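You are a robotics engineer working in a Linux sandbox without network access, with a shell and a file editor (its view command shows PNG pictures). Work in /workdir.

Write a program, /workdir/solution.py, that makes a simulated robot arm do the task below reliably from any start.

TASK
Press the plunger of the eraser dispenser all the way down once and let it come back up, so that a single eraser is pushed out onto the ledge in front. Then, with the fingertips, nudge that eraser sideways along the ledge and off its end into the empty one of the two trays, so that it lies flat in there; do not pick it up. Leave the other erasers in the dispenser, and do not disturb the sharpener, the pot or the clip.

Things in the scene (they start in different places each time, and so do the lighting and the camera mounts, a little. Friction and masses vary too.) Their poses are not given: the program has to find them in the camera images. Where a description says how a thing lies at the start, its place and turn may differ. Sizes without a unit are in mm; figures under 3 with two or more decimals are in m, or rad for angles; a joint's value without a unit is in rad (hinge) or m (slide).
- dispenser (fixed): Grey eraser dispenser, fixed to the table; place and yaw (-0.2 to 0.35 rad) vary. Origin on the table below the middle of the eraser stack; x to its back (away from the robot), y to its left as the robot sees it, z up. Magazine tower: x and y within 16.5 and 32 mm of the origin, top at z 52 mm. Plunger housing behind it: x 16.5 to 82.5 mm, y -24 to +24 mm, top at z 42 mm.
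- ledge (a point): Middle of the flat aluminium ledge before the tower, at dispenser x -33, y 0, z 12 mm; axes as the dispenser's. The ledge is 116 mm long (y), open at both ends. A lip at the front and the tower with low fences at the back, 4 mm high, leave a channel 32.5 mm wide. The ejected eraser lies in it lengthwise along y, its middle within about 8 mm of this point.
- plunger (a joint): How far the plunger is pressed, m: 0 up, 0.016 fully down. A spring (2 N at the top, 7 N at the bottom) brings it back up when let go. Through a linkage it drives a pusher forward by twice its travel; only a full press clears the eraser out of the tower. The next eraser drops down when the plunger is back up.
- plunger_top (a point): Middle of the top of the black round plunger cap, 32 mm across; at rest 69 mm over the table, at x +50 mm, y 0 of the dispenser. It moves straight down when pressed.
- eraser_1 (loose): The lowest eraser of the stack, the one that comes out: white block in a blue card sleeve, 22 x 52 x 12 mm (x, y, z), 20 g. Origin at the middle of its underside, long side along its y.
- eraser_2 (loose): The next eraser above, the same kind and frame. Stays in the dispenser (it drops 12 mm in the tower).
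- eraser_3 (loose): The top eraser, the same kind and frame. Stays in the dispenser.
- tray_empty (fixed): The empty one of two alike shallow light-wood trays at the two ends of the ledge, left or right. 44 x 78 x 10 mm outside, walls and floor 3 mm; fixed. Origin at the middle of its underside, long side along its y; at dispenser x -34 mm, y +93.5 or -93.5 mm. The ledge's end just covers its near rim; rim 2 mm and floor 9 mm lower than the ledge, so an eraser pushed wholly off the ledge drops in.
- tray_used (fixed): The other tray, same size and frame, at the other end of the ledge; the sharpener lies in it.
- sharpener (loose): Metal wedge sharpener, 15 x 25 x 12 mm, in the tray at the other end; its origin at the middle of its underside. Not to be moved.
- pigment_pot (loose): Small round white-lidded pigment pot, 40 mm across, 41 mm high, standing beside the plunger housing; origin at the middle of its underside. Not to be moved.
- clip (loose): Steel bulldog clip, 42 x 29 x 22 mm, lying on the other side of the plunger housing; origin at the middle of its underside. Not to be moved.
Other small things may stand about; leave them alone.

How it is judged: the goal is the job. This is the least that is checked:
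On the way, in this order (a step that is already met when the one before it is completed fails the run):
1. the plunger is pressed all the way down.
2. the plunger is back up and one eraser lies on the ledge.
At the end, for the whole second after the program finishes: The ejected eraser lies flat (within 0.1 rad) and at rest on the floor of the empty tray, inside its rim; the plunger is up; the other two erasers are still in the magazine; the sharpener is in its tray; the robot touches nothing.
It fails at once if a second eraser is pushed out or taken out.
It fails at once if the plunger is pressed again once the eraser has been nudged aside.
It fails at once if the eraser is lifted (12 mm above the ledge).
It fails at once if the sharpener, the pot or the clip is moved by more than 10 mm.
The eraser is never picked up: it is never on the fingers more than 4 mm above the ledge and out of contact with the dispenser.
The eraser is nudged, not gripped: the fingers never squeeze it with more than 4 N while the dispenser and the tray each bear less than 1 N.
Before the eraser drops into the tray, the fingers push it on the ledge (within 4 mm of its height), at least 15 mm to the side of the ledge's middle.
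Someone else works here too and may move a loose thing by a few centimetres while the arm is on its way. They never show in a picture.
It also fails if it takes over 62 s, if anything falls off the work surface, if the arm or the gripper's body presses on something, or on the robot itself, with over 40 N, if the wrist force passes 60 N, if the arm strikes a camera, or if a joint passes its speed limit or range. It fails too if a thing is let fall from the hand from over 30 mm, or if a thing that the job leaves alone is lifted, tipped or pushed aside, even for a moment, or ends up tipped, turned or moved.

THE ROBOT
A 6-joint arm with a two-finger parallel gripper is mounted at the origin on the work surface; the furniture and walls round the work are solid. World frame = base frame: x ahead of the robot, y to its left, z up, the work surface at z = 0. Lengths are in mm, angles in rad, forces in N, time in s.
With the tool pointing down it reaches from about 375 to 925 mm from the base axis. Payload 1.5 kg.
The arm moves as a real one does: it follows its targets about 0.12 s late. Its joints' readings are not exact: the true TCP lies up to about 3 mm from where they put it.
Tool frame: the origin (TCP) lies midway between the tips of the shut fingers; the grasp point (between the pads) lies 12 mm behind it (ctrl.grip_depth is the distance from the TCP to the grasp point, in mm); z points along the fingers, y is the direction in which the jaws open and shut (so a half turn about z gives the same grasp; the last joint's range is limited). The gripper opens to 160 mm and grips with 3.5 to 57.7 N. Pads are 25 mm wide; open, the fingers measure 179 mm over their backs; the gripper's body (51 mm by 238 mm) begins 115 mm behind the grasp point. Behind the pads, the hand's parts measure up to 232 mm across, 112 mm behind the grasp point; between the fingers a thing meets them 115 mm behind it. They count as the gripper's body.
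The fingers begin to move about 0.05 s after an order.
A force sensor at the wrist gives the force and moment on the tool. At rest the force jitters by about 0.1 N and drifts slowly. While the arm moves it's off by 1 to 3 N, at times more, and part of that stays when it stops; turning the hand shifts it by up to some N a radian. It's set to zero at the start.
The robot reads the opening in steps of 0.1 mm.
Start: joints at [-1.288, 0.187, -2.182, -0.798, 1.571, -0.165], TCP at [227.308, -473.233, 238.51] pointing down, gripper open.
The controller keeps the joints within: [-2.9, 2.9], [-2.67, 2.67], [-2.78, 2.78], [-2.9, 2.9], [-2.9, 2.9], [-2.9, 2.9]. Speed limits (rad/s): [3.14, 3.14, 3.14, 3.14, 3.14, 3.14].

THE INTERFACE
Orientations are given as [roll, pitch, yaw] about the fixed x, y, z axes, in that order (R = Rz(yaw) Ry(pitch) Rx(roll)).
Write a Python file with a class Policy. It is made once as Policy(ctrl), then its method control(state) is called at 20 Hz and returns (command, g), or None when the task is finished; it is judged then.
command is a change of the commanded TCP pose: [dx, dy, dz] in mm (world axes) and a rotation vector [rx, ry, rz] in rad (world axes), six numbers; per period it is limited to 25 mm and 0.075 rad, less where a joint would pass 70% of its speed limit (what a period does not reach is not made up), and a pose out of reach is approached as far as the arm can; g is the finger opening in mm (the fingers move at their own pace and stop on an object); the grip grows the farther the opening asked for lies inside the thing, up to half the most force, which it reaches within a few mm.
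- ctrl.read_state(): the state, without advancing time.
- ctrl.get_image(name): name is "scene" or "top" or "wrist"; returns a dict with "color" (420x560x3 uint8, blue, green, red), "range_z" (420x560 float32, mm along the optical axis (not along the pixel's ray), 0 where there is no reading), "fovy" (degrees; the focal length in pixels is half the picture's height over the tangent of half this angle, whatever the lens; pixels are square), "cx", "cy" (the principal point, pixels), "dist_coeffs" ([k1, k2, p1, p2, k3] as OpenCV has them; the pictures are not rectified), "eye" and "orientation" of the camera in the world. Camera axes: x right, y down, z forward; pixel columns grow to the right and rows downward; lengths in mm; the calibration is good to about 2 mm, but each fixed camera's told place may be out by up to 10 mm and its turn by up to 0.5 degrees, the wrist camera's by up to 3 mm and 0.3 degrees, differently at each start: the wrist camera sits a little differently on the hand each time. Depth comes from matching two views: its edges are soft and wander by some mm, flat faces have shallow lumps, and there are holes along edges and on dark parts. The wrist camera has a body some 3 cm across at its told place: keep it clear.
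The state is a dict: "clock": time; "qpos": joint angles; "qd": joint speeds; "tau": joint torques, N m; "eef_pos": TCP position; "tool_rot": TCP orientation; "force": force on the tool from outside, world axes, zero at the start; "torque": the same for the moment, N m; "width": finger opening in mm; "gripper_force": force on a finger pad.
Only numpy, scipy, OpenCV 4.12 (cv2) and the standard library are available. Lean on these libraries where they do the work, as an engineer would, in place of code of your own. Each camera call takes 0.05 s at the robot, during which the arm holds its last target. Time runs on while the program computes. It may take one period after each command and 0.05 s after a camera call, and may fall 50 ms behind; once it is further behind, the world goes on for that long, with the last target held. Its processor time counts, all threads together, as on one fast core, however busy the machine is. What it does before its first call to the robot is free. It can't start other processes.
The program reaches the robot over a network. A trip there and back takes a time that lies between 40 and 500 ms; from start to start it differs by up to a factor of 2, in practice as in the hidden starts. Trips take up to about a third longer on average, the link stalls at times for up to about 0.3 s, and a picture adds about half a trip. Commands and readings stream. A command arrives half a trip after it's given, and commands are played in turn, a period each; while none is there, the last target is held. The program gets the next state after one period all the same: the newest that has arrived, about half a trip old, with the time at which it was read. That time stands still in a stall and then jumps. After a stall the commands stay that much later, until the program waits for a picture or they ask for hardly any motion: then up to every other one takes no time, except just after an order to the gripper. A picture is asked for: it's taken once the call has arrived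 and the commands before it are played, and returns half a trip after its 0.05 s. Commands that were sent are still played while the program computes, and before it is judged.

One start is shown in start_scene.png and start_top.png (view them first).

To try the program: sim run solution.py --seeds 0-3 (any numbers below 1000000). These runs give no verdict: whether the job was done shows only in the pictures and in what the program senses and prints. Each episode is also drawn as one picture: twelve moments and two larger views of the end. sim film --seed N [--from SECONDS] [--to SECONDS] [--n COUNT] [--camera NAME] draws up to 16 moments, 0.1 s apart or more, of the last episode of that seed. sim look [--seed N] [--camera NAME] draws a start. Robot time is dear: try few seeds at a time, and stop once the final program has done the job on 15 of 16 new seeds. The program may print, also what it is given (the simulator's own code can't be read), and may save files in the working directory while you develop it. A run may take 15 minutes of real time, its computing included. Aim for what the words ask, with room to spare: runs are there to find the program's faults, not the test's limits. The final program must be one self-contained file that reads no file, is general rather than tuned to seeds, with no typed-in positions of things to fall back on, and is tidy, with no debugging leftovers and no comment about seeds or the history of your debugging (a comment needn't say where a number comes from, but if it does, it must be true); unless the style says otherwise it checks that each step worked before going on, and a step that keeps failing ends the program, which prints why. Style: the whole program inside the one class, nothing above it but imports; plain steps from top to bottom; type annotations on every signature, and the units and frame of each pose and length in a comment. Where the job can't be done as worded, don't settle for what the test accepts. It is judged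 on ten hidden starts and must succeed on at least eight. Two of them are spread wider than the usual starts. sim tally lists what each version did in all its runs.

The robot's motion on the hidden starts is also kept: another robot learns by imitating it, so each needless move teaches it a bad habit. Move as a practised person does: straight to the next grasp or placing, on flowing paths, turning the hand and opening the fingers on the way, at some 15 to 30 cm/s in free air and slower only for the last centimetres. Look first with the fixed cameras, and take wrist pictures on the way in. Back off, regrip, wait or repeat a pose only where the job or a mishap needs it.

View /workdir/start_scene.png

View /workdir/start_top.png

```bash
cd /workdir; ls -la; sim --help; sim run --help; sim look --help; sim film --help; nproc; python3 -V
```

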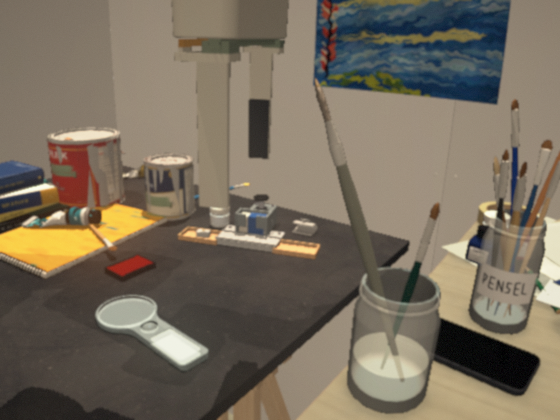

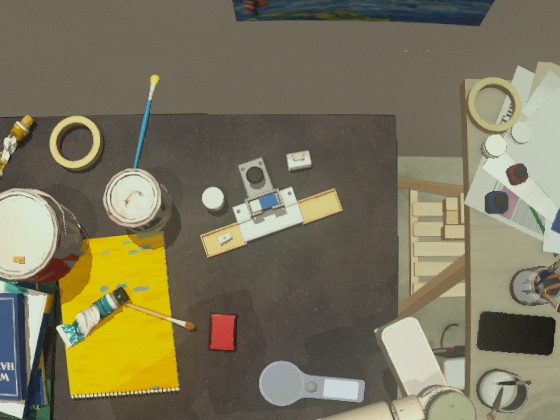

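```text
total 688
drwxr-xr-x  3 agent agent   4096 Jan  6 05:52 .
drwxr-xr-x 23 root  root    4096 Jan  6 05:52 ..
drwxr-xr-x  2 agent agent   4096 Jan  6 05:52 pics
-rw-r--r--  1 agent agent 320460 Jan  1  1970 start_scene.png
-rw-r--r--  1 agent agent 365216 Jan  1  1970 start_top.png
usage: sim [-h] {run,look,film,tally} ...

positional arguments:
  {run,look,film,tally}

options:
  -h, --help            show this help message and exit
usage: sim run [-h] [--seeds SEEDS] [--film] program

positional arguments:
  program

options:
  -h, --help     show this help message and exit
  --seeds SEEDS
  --film
usage: sim look [-h] [--seed SEED] [--camera CAMERA]

options:
  -h, --help       show this help message and exit
  --seed SEED
  --camera CAMERA
usage: sim film [-h] [--seed SEED] [--from START] [--to STOP] [--n N]
                [--camera CAMERA]

options:
  -h, --help       show this help message and exit
  --seed SEED
  --from START
  --to STOP
  --n N
  --camera CAMERA
4
Python 3.13.15
```

```bash
cd /workdir; mkdir -p dev data; cat > dev/grab.py <<'E'
import numpy as np, pickle, time, os
class Policy:
    def __init__(s, ctrl):
        s.c=ctrl
        d={'state':ctrl.read_state()}
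        for n in ['top','scene','wrist']:
            d[n]=ctrl.get_image(n)
            print(n,{k:v for k,v in d[n].items() if k not in('color','range_z')}, ctrl.read_state()['clock'])
        print(d['state'], ctrl.grip_depth, [a for a in dir(ctrl) if not a.startswith('_')])
        i=0
        while os.path.exists(f'/workdir/data/s{i}.pkl'): i+=1
        pickle.dump(d,open(f'/workdir/data/s{i}.pkl','wb'))
    def control(s,st): return None
E
sim run dev/grab.py --seeds 0-3; ls pics data; sim look --seed 1 --camera wrist; python3 -c "import matplotlib, scipy; print(scipy.__version__)"
```

```text
seed 0: ran (1.93 s)
  peaks (forces smoothed over 0.04 s; joint_speed as a share of its limit): {'wrist_N': 0.13, 'joint_speed': 0.0}
  printed:
    top {'fovy': 31.05396219708561, 'cx': 282.17570599061895, 'cy': 213.86567667859111, 'dist_coeffs': array([-0.32466107,  0.        ,  0.        ,  0.        ,  0.        ]), 'eye': array([ 361.15085976, -262.94406229, 1376.28383693]), 'orientation': array([-3.01355444e+00, -1.63970222e-03, -1.57099519e+00])} 0.15
    scene {'fovy': 47.15849407694867, 'cx': 273.7389551780136, 'cy': 209.76725477447332, 'dist_coeffs': array([-0.12193707,  0.        ,  0.        ,  0.        ,  0.        ]), 'eye': array([-127.14517329, -765.17393953,  356.6960438 ]), 'orientation': array([-1.91960537,  0.0337524 , -0.94626962])} 0.375
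    wrist {'fovy': 63.009224450408915, 'cx': 280.99132944440805, 'cy': 209.34085611635442, 'dist_coeffs': array([-0.03071515,  0.        ,  0.        ,  0.        ,  0.        ]), 'eye': array([ 242.09407095, -551.77683744,  431.53108692]), 'orientation': array([ 2.87379227e+00,  1.36488346e-03, -2.69421707e+00])} 0.5833
    {'clock': 0.0, 'qpos': array([-1.2882098 ,  0.18706531, -2.18968876, -0.7919287 ,  1.57085672,
           -0.16520403]), 'qd': array([ 3.57731685e-04,  1.91151743e-04, -1.67393247e-03,  5.06695469e-05,
           -1.18042012e-03, -3.08497602e-05]), 'tau': array([-1.04720286e-01, -3.46335548e+01,  1.96919880e+01, -4.99608881e+00,
           -1.19938554e-02,  1.46570021e-04]), 'eef_pos': array([ 225.69207481, -467.62904838,  233.71943104]), 'tool_rot': array([-3.13922581,  0.01382809, -1.12298983]), 'force': array([0., 0., 0.]), 'torque': array([-7.85358480e-05, -1.10502447e-03,  6.68440795e-04]), 'gripper_force': 0.0, 'width': 160.00799999999998} 11.5 ['MotionError', 'get_image', 'grip_depth', 'read_state']
seed 1: ran (2.2 s)
  peaks (forces smoothed over 0.04 s; joint_speed as a share of its limit): {'wrist_N': 0.13, 'joint_speed': 0.0}
  printed:
    top {'fovy': 31.05396219708561, 'cx': 282.17570599061895, 'cy': 213.86567667859111, 'dist_coeffs': array([-0.32466107,  0.        ,  0.        ,  0.        ,  0.        ]), 'eye': array([ 355.97998433, -272.12471953, 1368.62410566]), 'orientation': array([-3.03774912e+00, -1.98414748e-03, -1.58987038e+00])} 0.2
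    scene {'fovy': 47.15849407694867, 'cx': 273.7389551780136, 'cy': 209.76725477447332, 'dist_coeffs': array([-0.12193707,  0.        ,  0.        ,  0.        ,  0.        ]), 'eye': array([-109.24360953, -745.62071286,  355.53434385]), 'orientation': array([-1.91929086,  0.00489482, -0.93949799])} 0.525
    wrist {'fovy': 63.009224450408915, 'cx': 280.99132944440805, 'cy': 209.34085611635442, 'dist_coeffs': array([-0.03071515,  0.        ,  0.        ,  0.        ,  0.        ]), 'eye': array([ 242.08984463, -551.77834067,  431.52661718]), 'orientation': array([ 2.87378342e+00,  1.35944268e-03, -2.69422324e+00])} 0.825
    {'clock': 0.0, 'qpos': array([-1.28820748,  0.18706743, -2.18969199, -0.791931  ,  1.57085738,
           -0.16519789]), 'qd': array([-0.00032037,  0.00066917, -0.00152931,  0.00041797,  0.00070652,
            0.00082476]), 'tau': array([-1.03886856e-01, -3.46385946e+01,  1.96938902e+01, -4.99551806e+00,
           -7.74688144e-03,  2.18824566e-03]), 'eef_pos': array([ 225.69298041, -467.62726358,  233.71740794]), 'tool_rot': array([-3.13922474,  0.01383101, -1.12299364]), 'force': array([0., 0., 0.]), 'torque': array([0.01280786, 0.00853808, 0.00482614]), 'gripper_force': 0.0, 'width': 160.00799999999998} 11.5 ['MotionError', 'get_image', 'grip_depth', 'read_state']
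seed 2: ran (2.02 s)
  peaks (forces smoothed over 0.04 s; joint_speed as a share of its limit): {'wrist_N': 0.13, 'joint_speed': 0.0}
  printed:
    top {'fovy': 31.05396219708561, 'cx': 282.17570599061895, 'cy': 213.86567667859111, 'dist_coeffs': array([-0.32466107,  0.        ,  0.        ,  0.        ,  0.        ]), 'eye': array([ 345.75847597, -281.56220806, 1401.96207553]), 'orientation': array([-3.01539793,  0.00758767, -1.60067332])} 0.175
    scene {'fovy': 47.15849407694867, 'cx': 273.7389551780136, 'cy': 209.76725477447332, 'dist_coeffs': array([-0.12193707,  0.        ,  0.        ,  0.        ,  0.        ]), 'eye': array([-133.09191741, -762.2509923 ,  361.32233854]), 'orientation': array([-1.92883453e+00, -4.07089086e-04, -9.39355572e-01])} 0.4167
    wrist {'fovy': 63.009224450408915, 'cx': 280.99132944440805, 'cy': 209.34085611635442, 'dist_coeffs': array([-0.03071515,  0.        ,  0.        ,  0.        ,  0.        ]), 'eye': array([ 242.09078267, -551.77910888,  431.52337428]), 'orientation': array([ 2.87378012e+00,  1.36000307e-03, -2.69422397e+00])} 0.6667
    {'clock': 0.0, 'qpos': array([-1.28820436,  0.18706751, -2.1896905 , -0.79192891,  1.57085485,
           -0.16519603]), 'qd': array([-4.42651777e-04,  5.69348679e-05, -6.83731904e-05,  8.12580788e-04,
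            2.31381520e-04, -7.51881961e-04]), 'tau': array([-1.04706480e-01, -3.46419824e+01,  1.96918378e+01, -4.99616543e+00,
           -1.16451219e-02, -4.15919405e-03]), 'eef_pos': array([ 225.69382447, -467.62692943,  233.71759042]), 'tool_rot': array([-3.13922715,  0.0138321 , -1.12299237]), 'force': array([0., 0., 0.]), 'torque': array([-0.00019662,  0.0018607 ,  0.00140314]), 'gripper_force': 0.0, 'width': 160.00799999999998} 11.5 ['MotionError', 'get_image', 'grip_depth', 'read_state']
seed 3: ran (1.87 s)
  peaks (forces smoothed over 0.04 s; joint_speed as a share of its limit): {'wrist_N': 0.13, 'joint_speed': 0.0}
  printed:
    top {'fovy': 31.05396219708561, 'cx': 282.17570599061895, 'cy': 213.86567667859111, 'dist_coeffs': array([-0.32466107,  0.        ,  0.        ,  0.        ,  0.        ]), 'eye': array([ 360.54334729, -281.73931138, 1396.03514509]), 'orientation': array([-3.03045282e+00,  1.79499153e-03, -1.58308684e+00])} 0.1417
    scene {'fovy': 47.15849407694867, 'cx': 273.7389551780136, 'cy': 209.76725477447332, 'dist_coeffs': array([-0.12193707,  0.        ,  0.        ,  0.        ,  0.        ]), 'eye': array([-122.23740049, -749.67148836,  365.87590593]), 'orientation': array([-1.91990001, -0.02675392, -0.90576888])} 0.325
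    wrist {'fovy': 63.009224450408915, 'cx': 280.99132944440805, 'cy': 209.34085611635442, 'dist_coeffs': array([-0.03071515,  0.        ,  0.        ,  0.        ,  0.        ]), 'eye': array([ 242.08999987, -551.78035026,  431.52998577]), 'orientation': array([ 2.87379048e+00,  1.35754196e-03, -2.69422545e+00])} 0.525
    {'clock': 0.0, 'qpos': array([-1.28820661,  0.1870671 , -2.18969282, -0.79192918,  1.5708605 ,
           -0.16519912]), 'qd': array([-0.00060414,  0.00098625, -0.00058463,  0.00100778, -0.0005565 ,
           -0.00052161]), 'tau': array([-1.07923180e-01, -3.46476742e+01,  1.96909720e+01, -4.99185364e+00,
           -9.83151734e-03, -1.94189528e-03]), 'eef_pos': array([ 225.69396173, -467.62596257,  233.71685289]), 'tool_rot': array([-3.13922127,  0.01383278, -1.12299154]), 'force': array([0., 0., 0.]), 'torque': array([-0.01008292,  0.00157926,  0.00768646]), 'gripper_force': 0.0, 'width': 160.00799999999998} 11.5 ['MotionError', 'get_image', 'grip_depth', 'read_state']
4 run
data:
s0.pkl
s1.pkl
s2.pkl
s3.pkl

pics:
picture: /workdir/pics/look_1.png
Traceback (most recent call last):
  File "<string>", line 1, in <module>
    import matplotlib, scipy; print(scipy.__version__)
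    ^^^^^^^^^^^^^^^^^^^^^^^^
ModuleNotFoundError: No module named 'matplotlib'
```

```bash
cd /workdir; cat > dev/v.py <<'E'
import pickle,cv2,numpy as np
D=[pickle.load(open(f'data/s{i}.pkl','rb')) for i in range(4)]
cv2.imwrite('pics/tops.png',np.vstack([np.hstack([D[0]['top']['color'],D[1]['top']['color']]),np.hstack([D[2]['top']['color'],D[3]['top']['color']])]))
def dv(z,a,b):
    c=cv2.applyColorMap(np.clip((z-a)/(b-a)*255,0,255).astype(np.uint8),cv2.COLORMAP_TURBO);c[z==0]=0;return c
cv2.imwrite('pics/w.png',np.vstack([np.hstack([D[0]['wrist']['color'],dv(D[0]['wrist']['range_z'],100,500)]),np.hstack([D[1]['scene']['color'],dv(D[0]['top']['range_z'],1300,1450)])]))
E
python3 dev/v.py
```

View /workdir/pics/tops.png

View /workdir/pics/w.png

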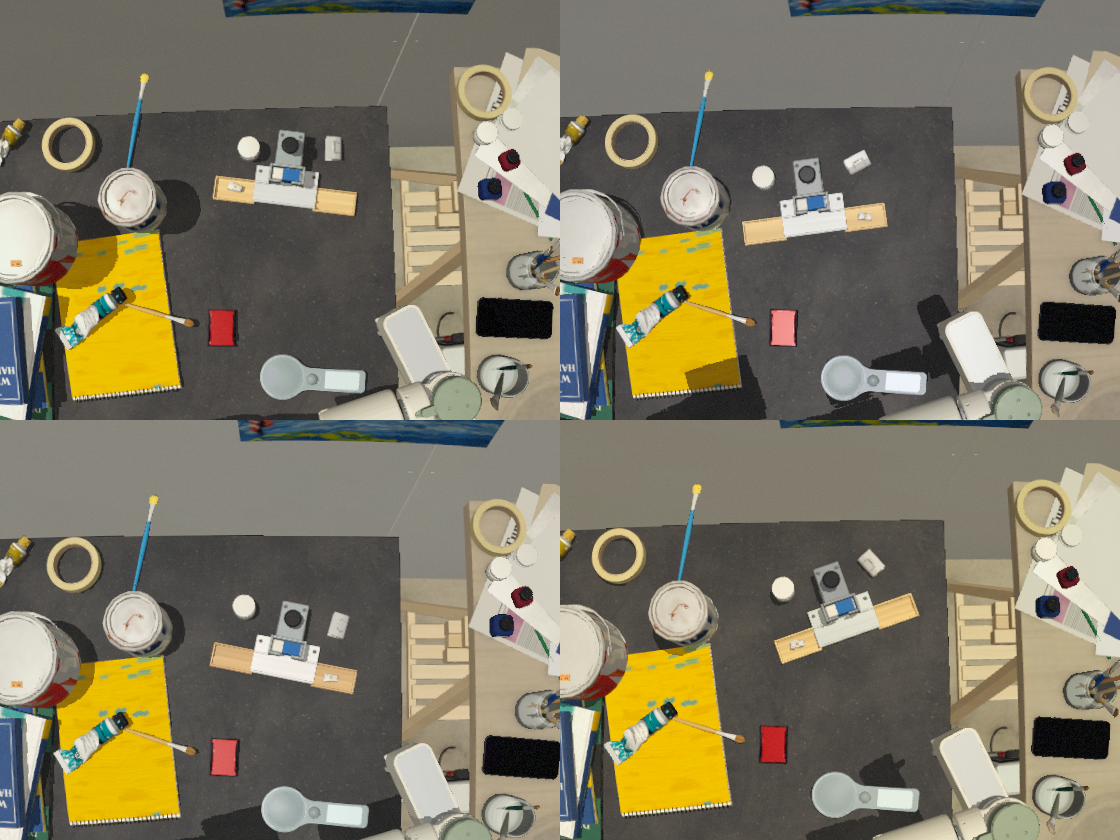

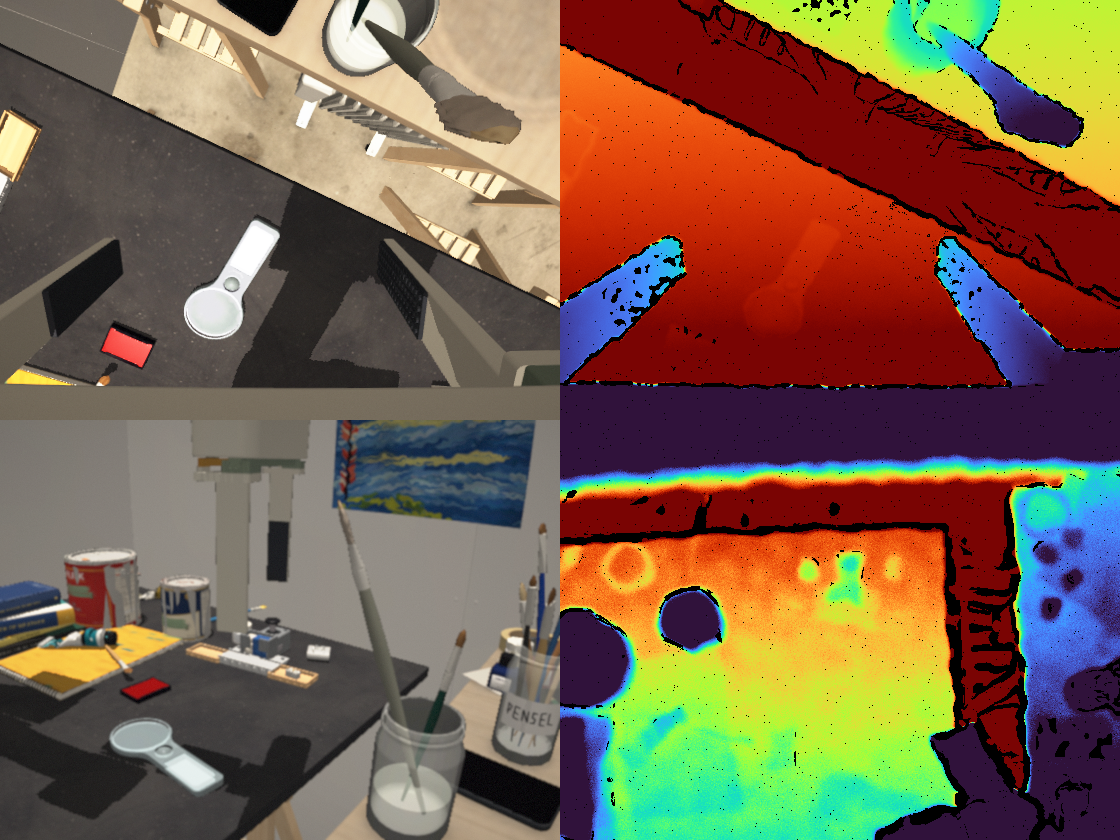

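```bash
cd /workdir; cat > dev/u.py <<'E'
import pickle,cv2,numpy as np
from scipy.spatial.transform import Rotation as Ro
def K(im):
    f=210/np.tan(np.radians(im['fovy'])/2); return np.array([[f,0,im['cx']],[0,f,im['cy']],[0,0,1]])
def R(im): return Ro.from_euler('xyz',im['orientation']).as_matrix()
def proj(im,P):
    c=(P-im['eye'])@R(im); xy=c[...,:2]/c[...,2:]; r2=(xy**2).sum(-1,keepdims=True)
    k=K(im); return xy*(1+im['dist_coeffs'][0]*r2)*k[0,0]+k[:2,2]
def cloud(im):
    u,v=np.meshgrid(np.arange(560.),np.arange(420.))
    n=cv2.undistortPointsIter(np.stack([u,v],-1).reshape(-1,1,2),K(im),im['dist_coeffs'],None,None,(3,20,1e-6)).reshape(420,560,2)
    z=im['range_z'][...,None]; P=np.concatenate([n*z,z],-1)@R(im).T+im['eye']; P[im['range_z']==0]=np.nan; return P
def ortho(im,x0,x1,y0,y1,z,res,src=None):
    X,Y=np.meshgrid(np.arange(x1,x0,-res),np.arange(y1,y0,-res),indexing='ij')
    p=proj(im,np.stack([X,Y,X*0+z],-1)).astype(np.float32)
    return cv2.remap(im['color'] if src is None else src,p[...,0],p[...,1],cv2.INTER_CUBIC if src is None else cv2.INTER_NEAREST)
def dv(z,a,b):
    c=cv2.applyColorMap(np.clip((np.nan_to_num(z)-a)/(b-a)*255,0,255).astype(np.uint8),cv2.COLORMAP_TURBO);c[~np.isfinite(z)]=0;return c
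E
cat > dev/v.py <<'E'
from u import *
D=[pickle.load(open(f'data/s{i}.pkl','rb')) for i in range(4)]
o=[ortho(d['top'],480,760,-450,-100,10,.5) for d in D]
cv2.imwrite('pics/tops.png',np.vstack([np.hstack(o[:2]),np.hstack(o[2:])]))
P=cloud(D[0]['top'])
for n,(u,v) in dict(can=(130,200),big=(25,240),table=(300,280),cap=(290,145),wall=(350,5),wall2=(350,60),wall3=(350,90),pot=(248,148),brush=(533,270)).items(): print(n,np.nanmedian(P[v-3:v+4,u-3:u+4].reshape(-1,3),0).round(1))
P=cloud(D[0]['wrist']);st=D[0]['state'];Rt=Ro.from_euler('xyz',st['tool_rot']).as_matrix()
print('cam in tool',(D[0]['wrist']['eye']-st['eef_pos'])@Rt, Ro.from_matrix(Rt.T@R(D[0]['wrist'])).as_euler('xyz'))
for d in D:
  P=cloud(d['wrist']);print('table',np.nanmedian(P[150:220,60:160,2]),np.nanmedian(P[300:370,260:360,2]))
P=cloud(D[0]['wrist']);print('brush',np.nanmedian(P[110:120,470:480].reshape(-1,3),0))
cv2.imwrite('pics/w.png',cv2.resize(D[0]['scene']['color'][0:260,130:360],None,fx=4,fy=4,interpolation=cv2.INTER_CUBIC))
E
python3 dev/v.py
```

View /workdir/pics/tops.png

View /workdir/pics/w.png

```text
can [539.9 -14.5 128.2]
big [470.8 163.8 170.9]
table [ 399.  -305.4   12.3]
cap [ 638.1 -294.3   77.3]
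wall [ 808.4 -392.8  310.1]
wall2 [ 812.1 -414.6   30.9]
wall3 [ 818.4 -433.  -195. ]
pot [ 640.1 -217.6   52.2]
brush [ 393.6 -695.4  175.2]
cam in tool [  80.21053947   21.18594399 -198.98493111] [-2.53979441e-01  9.99613634e-04  1.57121274e+00]
table -4.976161425852325 -4.787226705295382
table 2.093972534209456 1.4883105345334684
table 3.395604069908302 1.86824997803933
table 1.839004300359079 1.4939011734088012
brush [ 190.40421819 -577.28982252  326.63847303]
```

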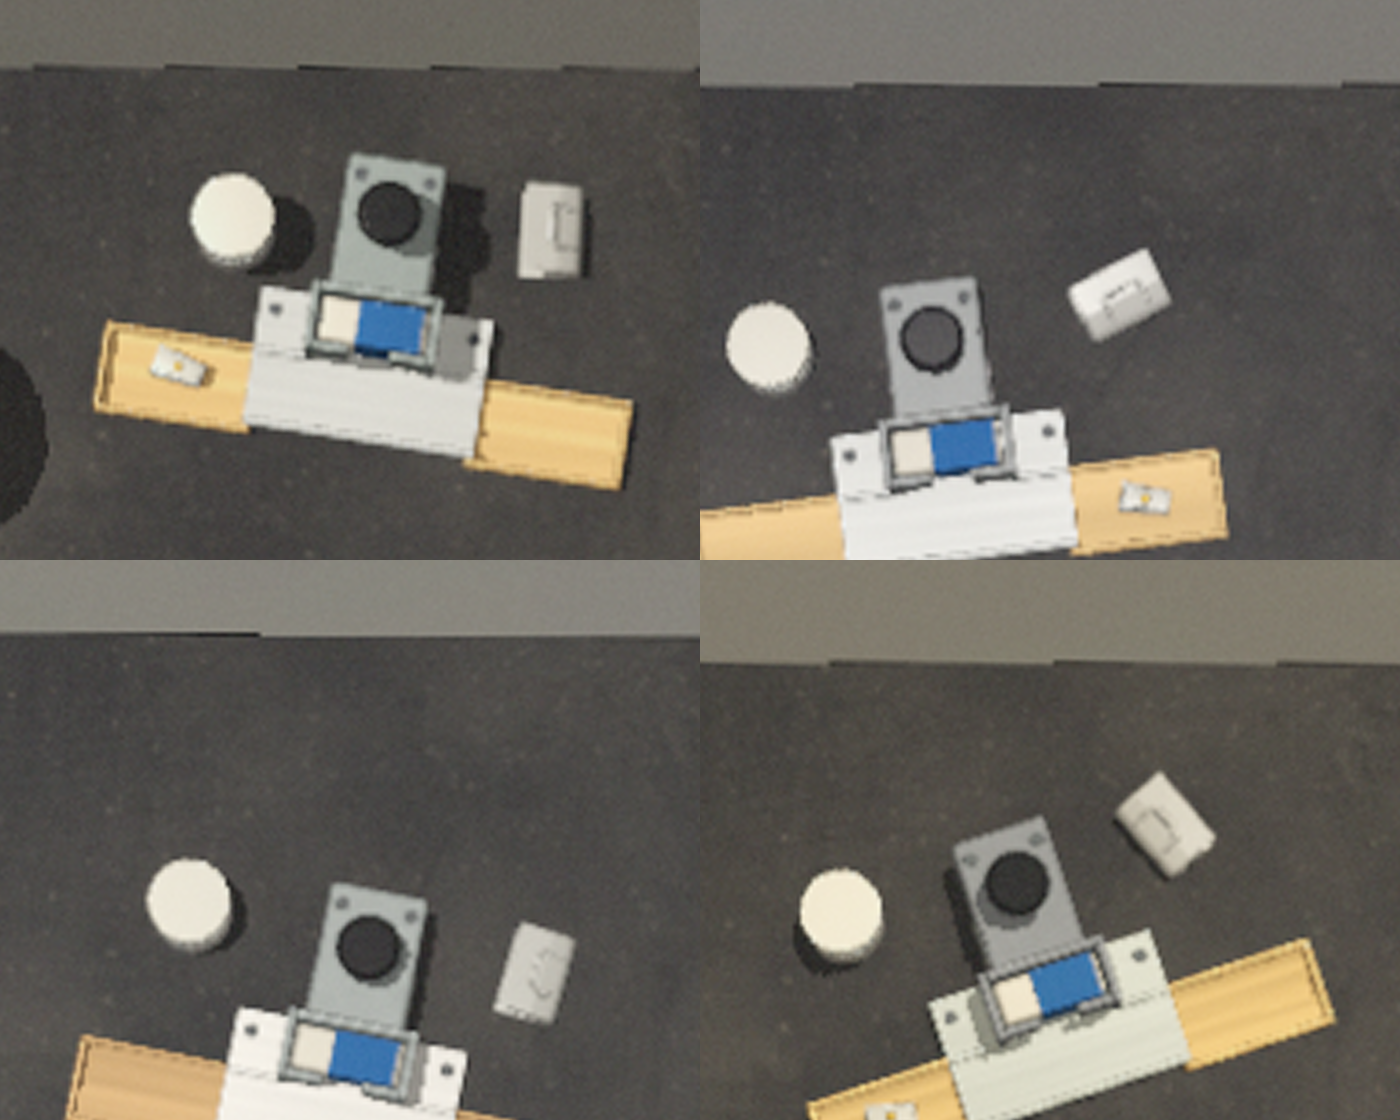

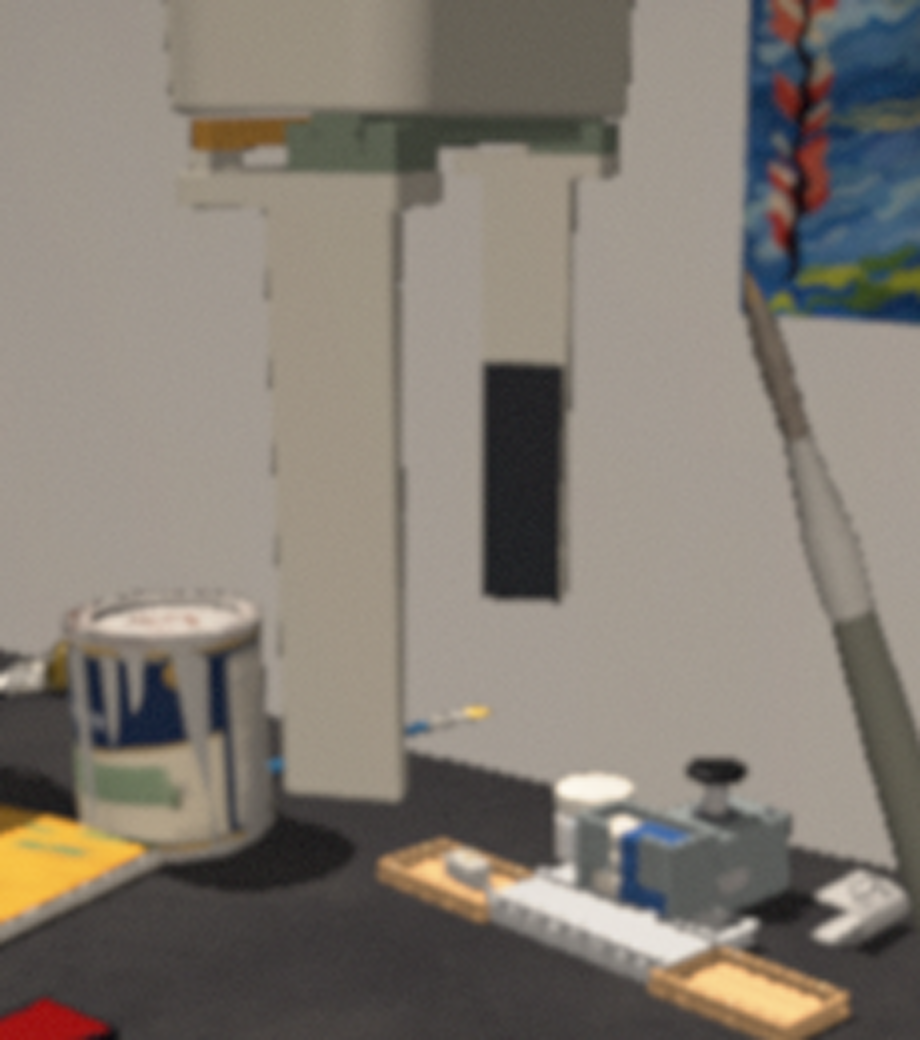

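```bash
cd /workdir; cat > dev/probe.py <<'E'
import numpy as np, pickle, cv2, os, time
from scipy.spatial.transform import Rotation as Ro
def proj(im,P):
    f=210/np.tan(np.radians(im['fovy'])/2)
    c=(P-im['eye'])@Ro.from_euler('xyz',im['orientation']).as_matrix(); xy=c[...,:2]/c[...,2:]; r2=(xy**2).sum(-1,keepdims=True)
    return xy*(1+im['dist_coeffs'][0]*r2)*f+[im['cx'],im['cy']]
def feat(c):
    c=c.astype(np.float32); return c
def templ(yaw):
    X,Y=np.meshgrid(np.arange(-100,101,2.),np.arange(-150,151,2.),indexing='ij')
    x=X*np.cos(yaw)+Y*np.sin(yaw); y=-X*np.sin(yaw)+Y*np.cos(yaw)
    t=np.full(X.shape+(3,),65,np.float32)
    t[(abs(x+34)<22)&(abs(y)<132.5)]=(115,180,225)
    t[(x>-52)&(x<16)&(abs(y)<58)]=215
    t[(x>-16)&(x<85)&(abs(y)<24)]=140
    t[(abs(x)<16)&(abs(y)<32)]=140
    t[np.hypot(x-58,y)<16]=35
    return t
def find(im):
    xs=np.arange(350,800,2.);ys=np.arange(-580,80,2.)
    X,Y=np.meshgrid(xs,ys,indexing='ij');p=proj(im,np.stack([X,Y,X*0+10],-1)).astype(np.float32)
    o=cv2.remap(im['color'],p[...,0],p[...,1],cv2.INTER_LINEAR).astype(np.float32)
    best=[]
    for yaw in np.arange(-.4,.56,.04):
        _,s,_,(j,i)=cv2.minMaxLoc(cv2.matchTemplate(o,templ(yaw),cv2.TM_CCOEFF_NORMED)); best.append((s,xs[i+50],ys[j+75],yaw))
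    return max(best)
class Policy:
    def __init__(s,c):
        s.c=c; s.log=[]; s.ims={}; s.st=c.read_state(); s.g=s.run()
        s.p=s.st['eef_pos'].copy(); s.R=Ro.from_euler('xyz',s.st['tool_rot']); s.tag=''
    def control(s,st):
        s.st=st; r=next(s.g,None); s.log.append((s.tag,st,s.p.copy()))
        if r is None:
            i=0
            while os.path.exists(f'/workdir/data/p{i}.pkl'): i+=1
            pickle.dump((s.log,s.ims,s.d),open(f'/workdir/data/p{i}.pkl','wb'))
        return r
    def go(s,p,T,R=None):
        n=int(T*20); d=p-s.p; w=(R*s.R.inv()).as_rotvec() if R is not None else np.zeros(3)
        u=np.linspace(0,1,n+1); u=np.diff(u**2*(3-2*u))
        for k in u:
            s.p=s.p+d*k; yield np.r_[d*k,w*k],0.
        if R is not None: s.R=R
    def wait(s,T):
        for _ in range(int(T*20)): yield np.zeros(6),0.
    def pic(s,n,cam='wrist'):
        s.ims[n]=(s.c.get_image(cam),s.c.read_state(),s.p.copy())
    def run(s):
        s.pic('top','top'); t=time.process_time(); sc,x,y,a=s.d=find(s.ims['top'][0]); print(s.d,time.process_time()-t)
        Rz=Ro.from_euler('z',a); W=lambda *p: Rz.apply(p)+[x,y,0]
        s.tag='go'; yield from s.go(W(50,0,140),2.4,Ro.from_euler('xyz',[np.pi,0,a-np.pi/2]))
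        s.pic('moving'); s.tag='w'; yield from s.wait(.6); s.pic('hover'); s.pic('scene','scene')
        s.tag='down'; yield from s.go(W(50,0,80),.8); yield from s.wait(.5); s.pic('low')
        s.tag='press'
        while s.st['force'][2]<18 and s.p[2]>42:
            v=-.5 if s.p[2]>60 else -.2
            s.p=s.p+[0,0,v]; yield np.array([0,0,v,0,0,0]),0.
        s.tag='hold'; yield from s.wait(.6); s.pic('pressed')
        s.tag='up'; yield from s.go(W(50,0,85),.8); s.pic('up'); yield from s.go(W(0,-30,85),.6); s.pic('mid');yield from s.wait(.5); s.pic('top2','top')
if __name__=='__main__':
    for i in range(4): print(find(pickle.load(open(f'data/s{i}.pkl','rb'))['top']))
E
python3 dev/probe.py
```

```text
(0.8000026345252991, np.float64(592.0), np.float64(-286.0), np.float64(-0.16000000000000014))
(0.8304986357688904, np.float64(532.0), np.float64(-224.0), np.float64(0.11999999999999977))
(0.8318076729774475, np.float64(510.0), np.float64(-274.0), np.float64(-0.20000000000000012))
(0.8133862018585205, np.float64(542.0), np.float64(-274.0), np.float64(0.3199999999999996))
```

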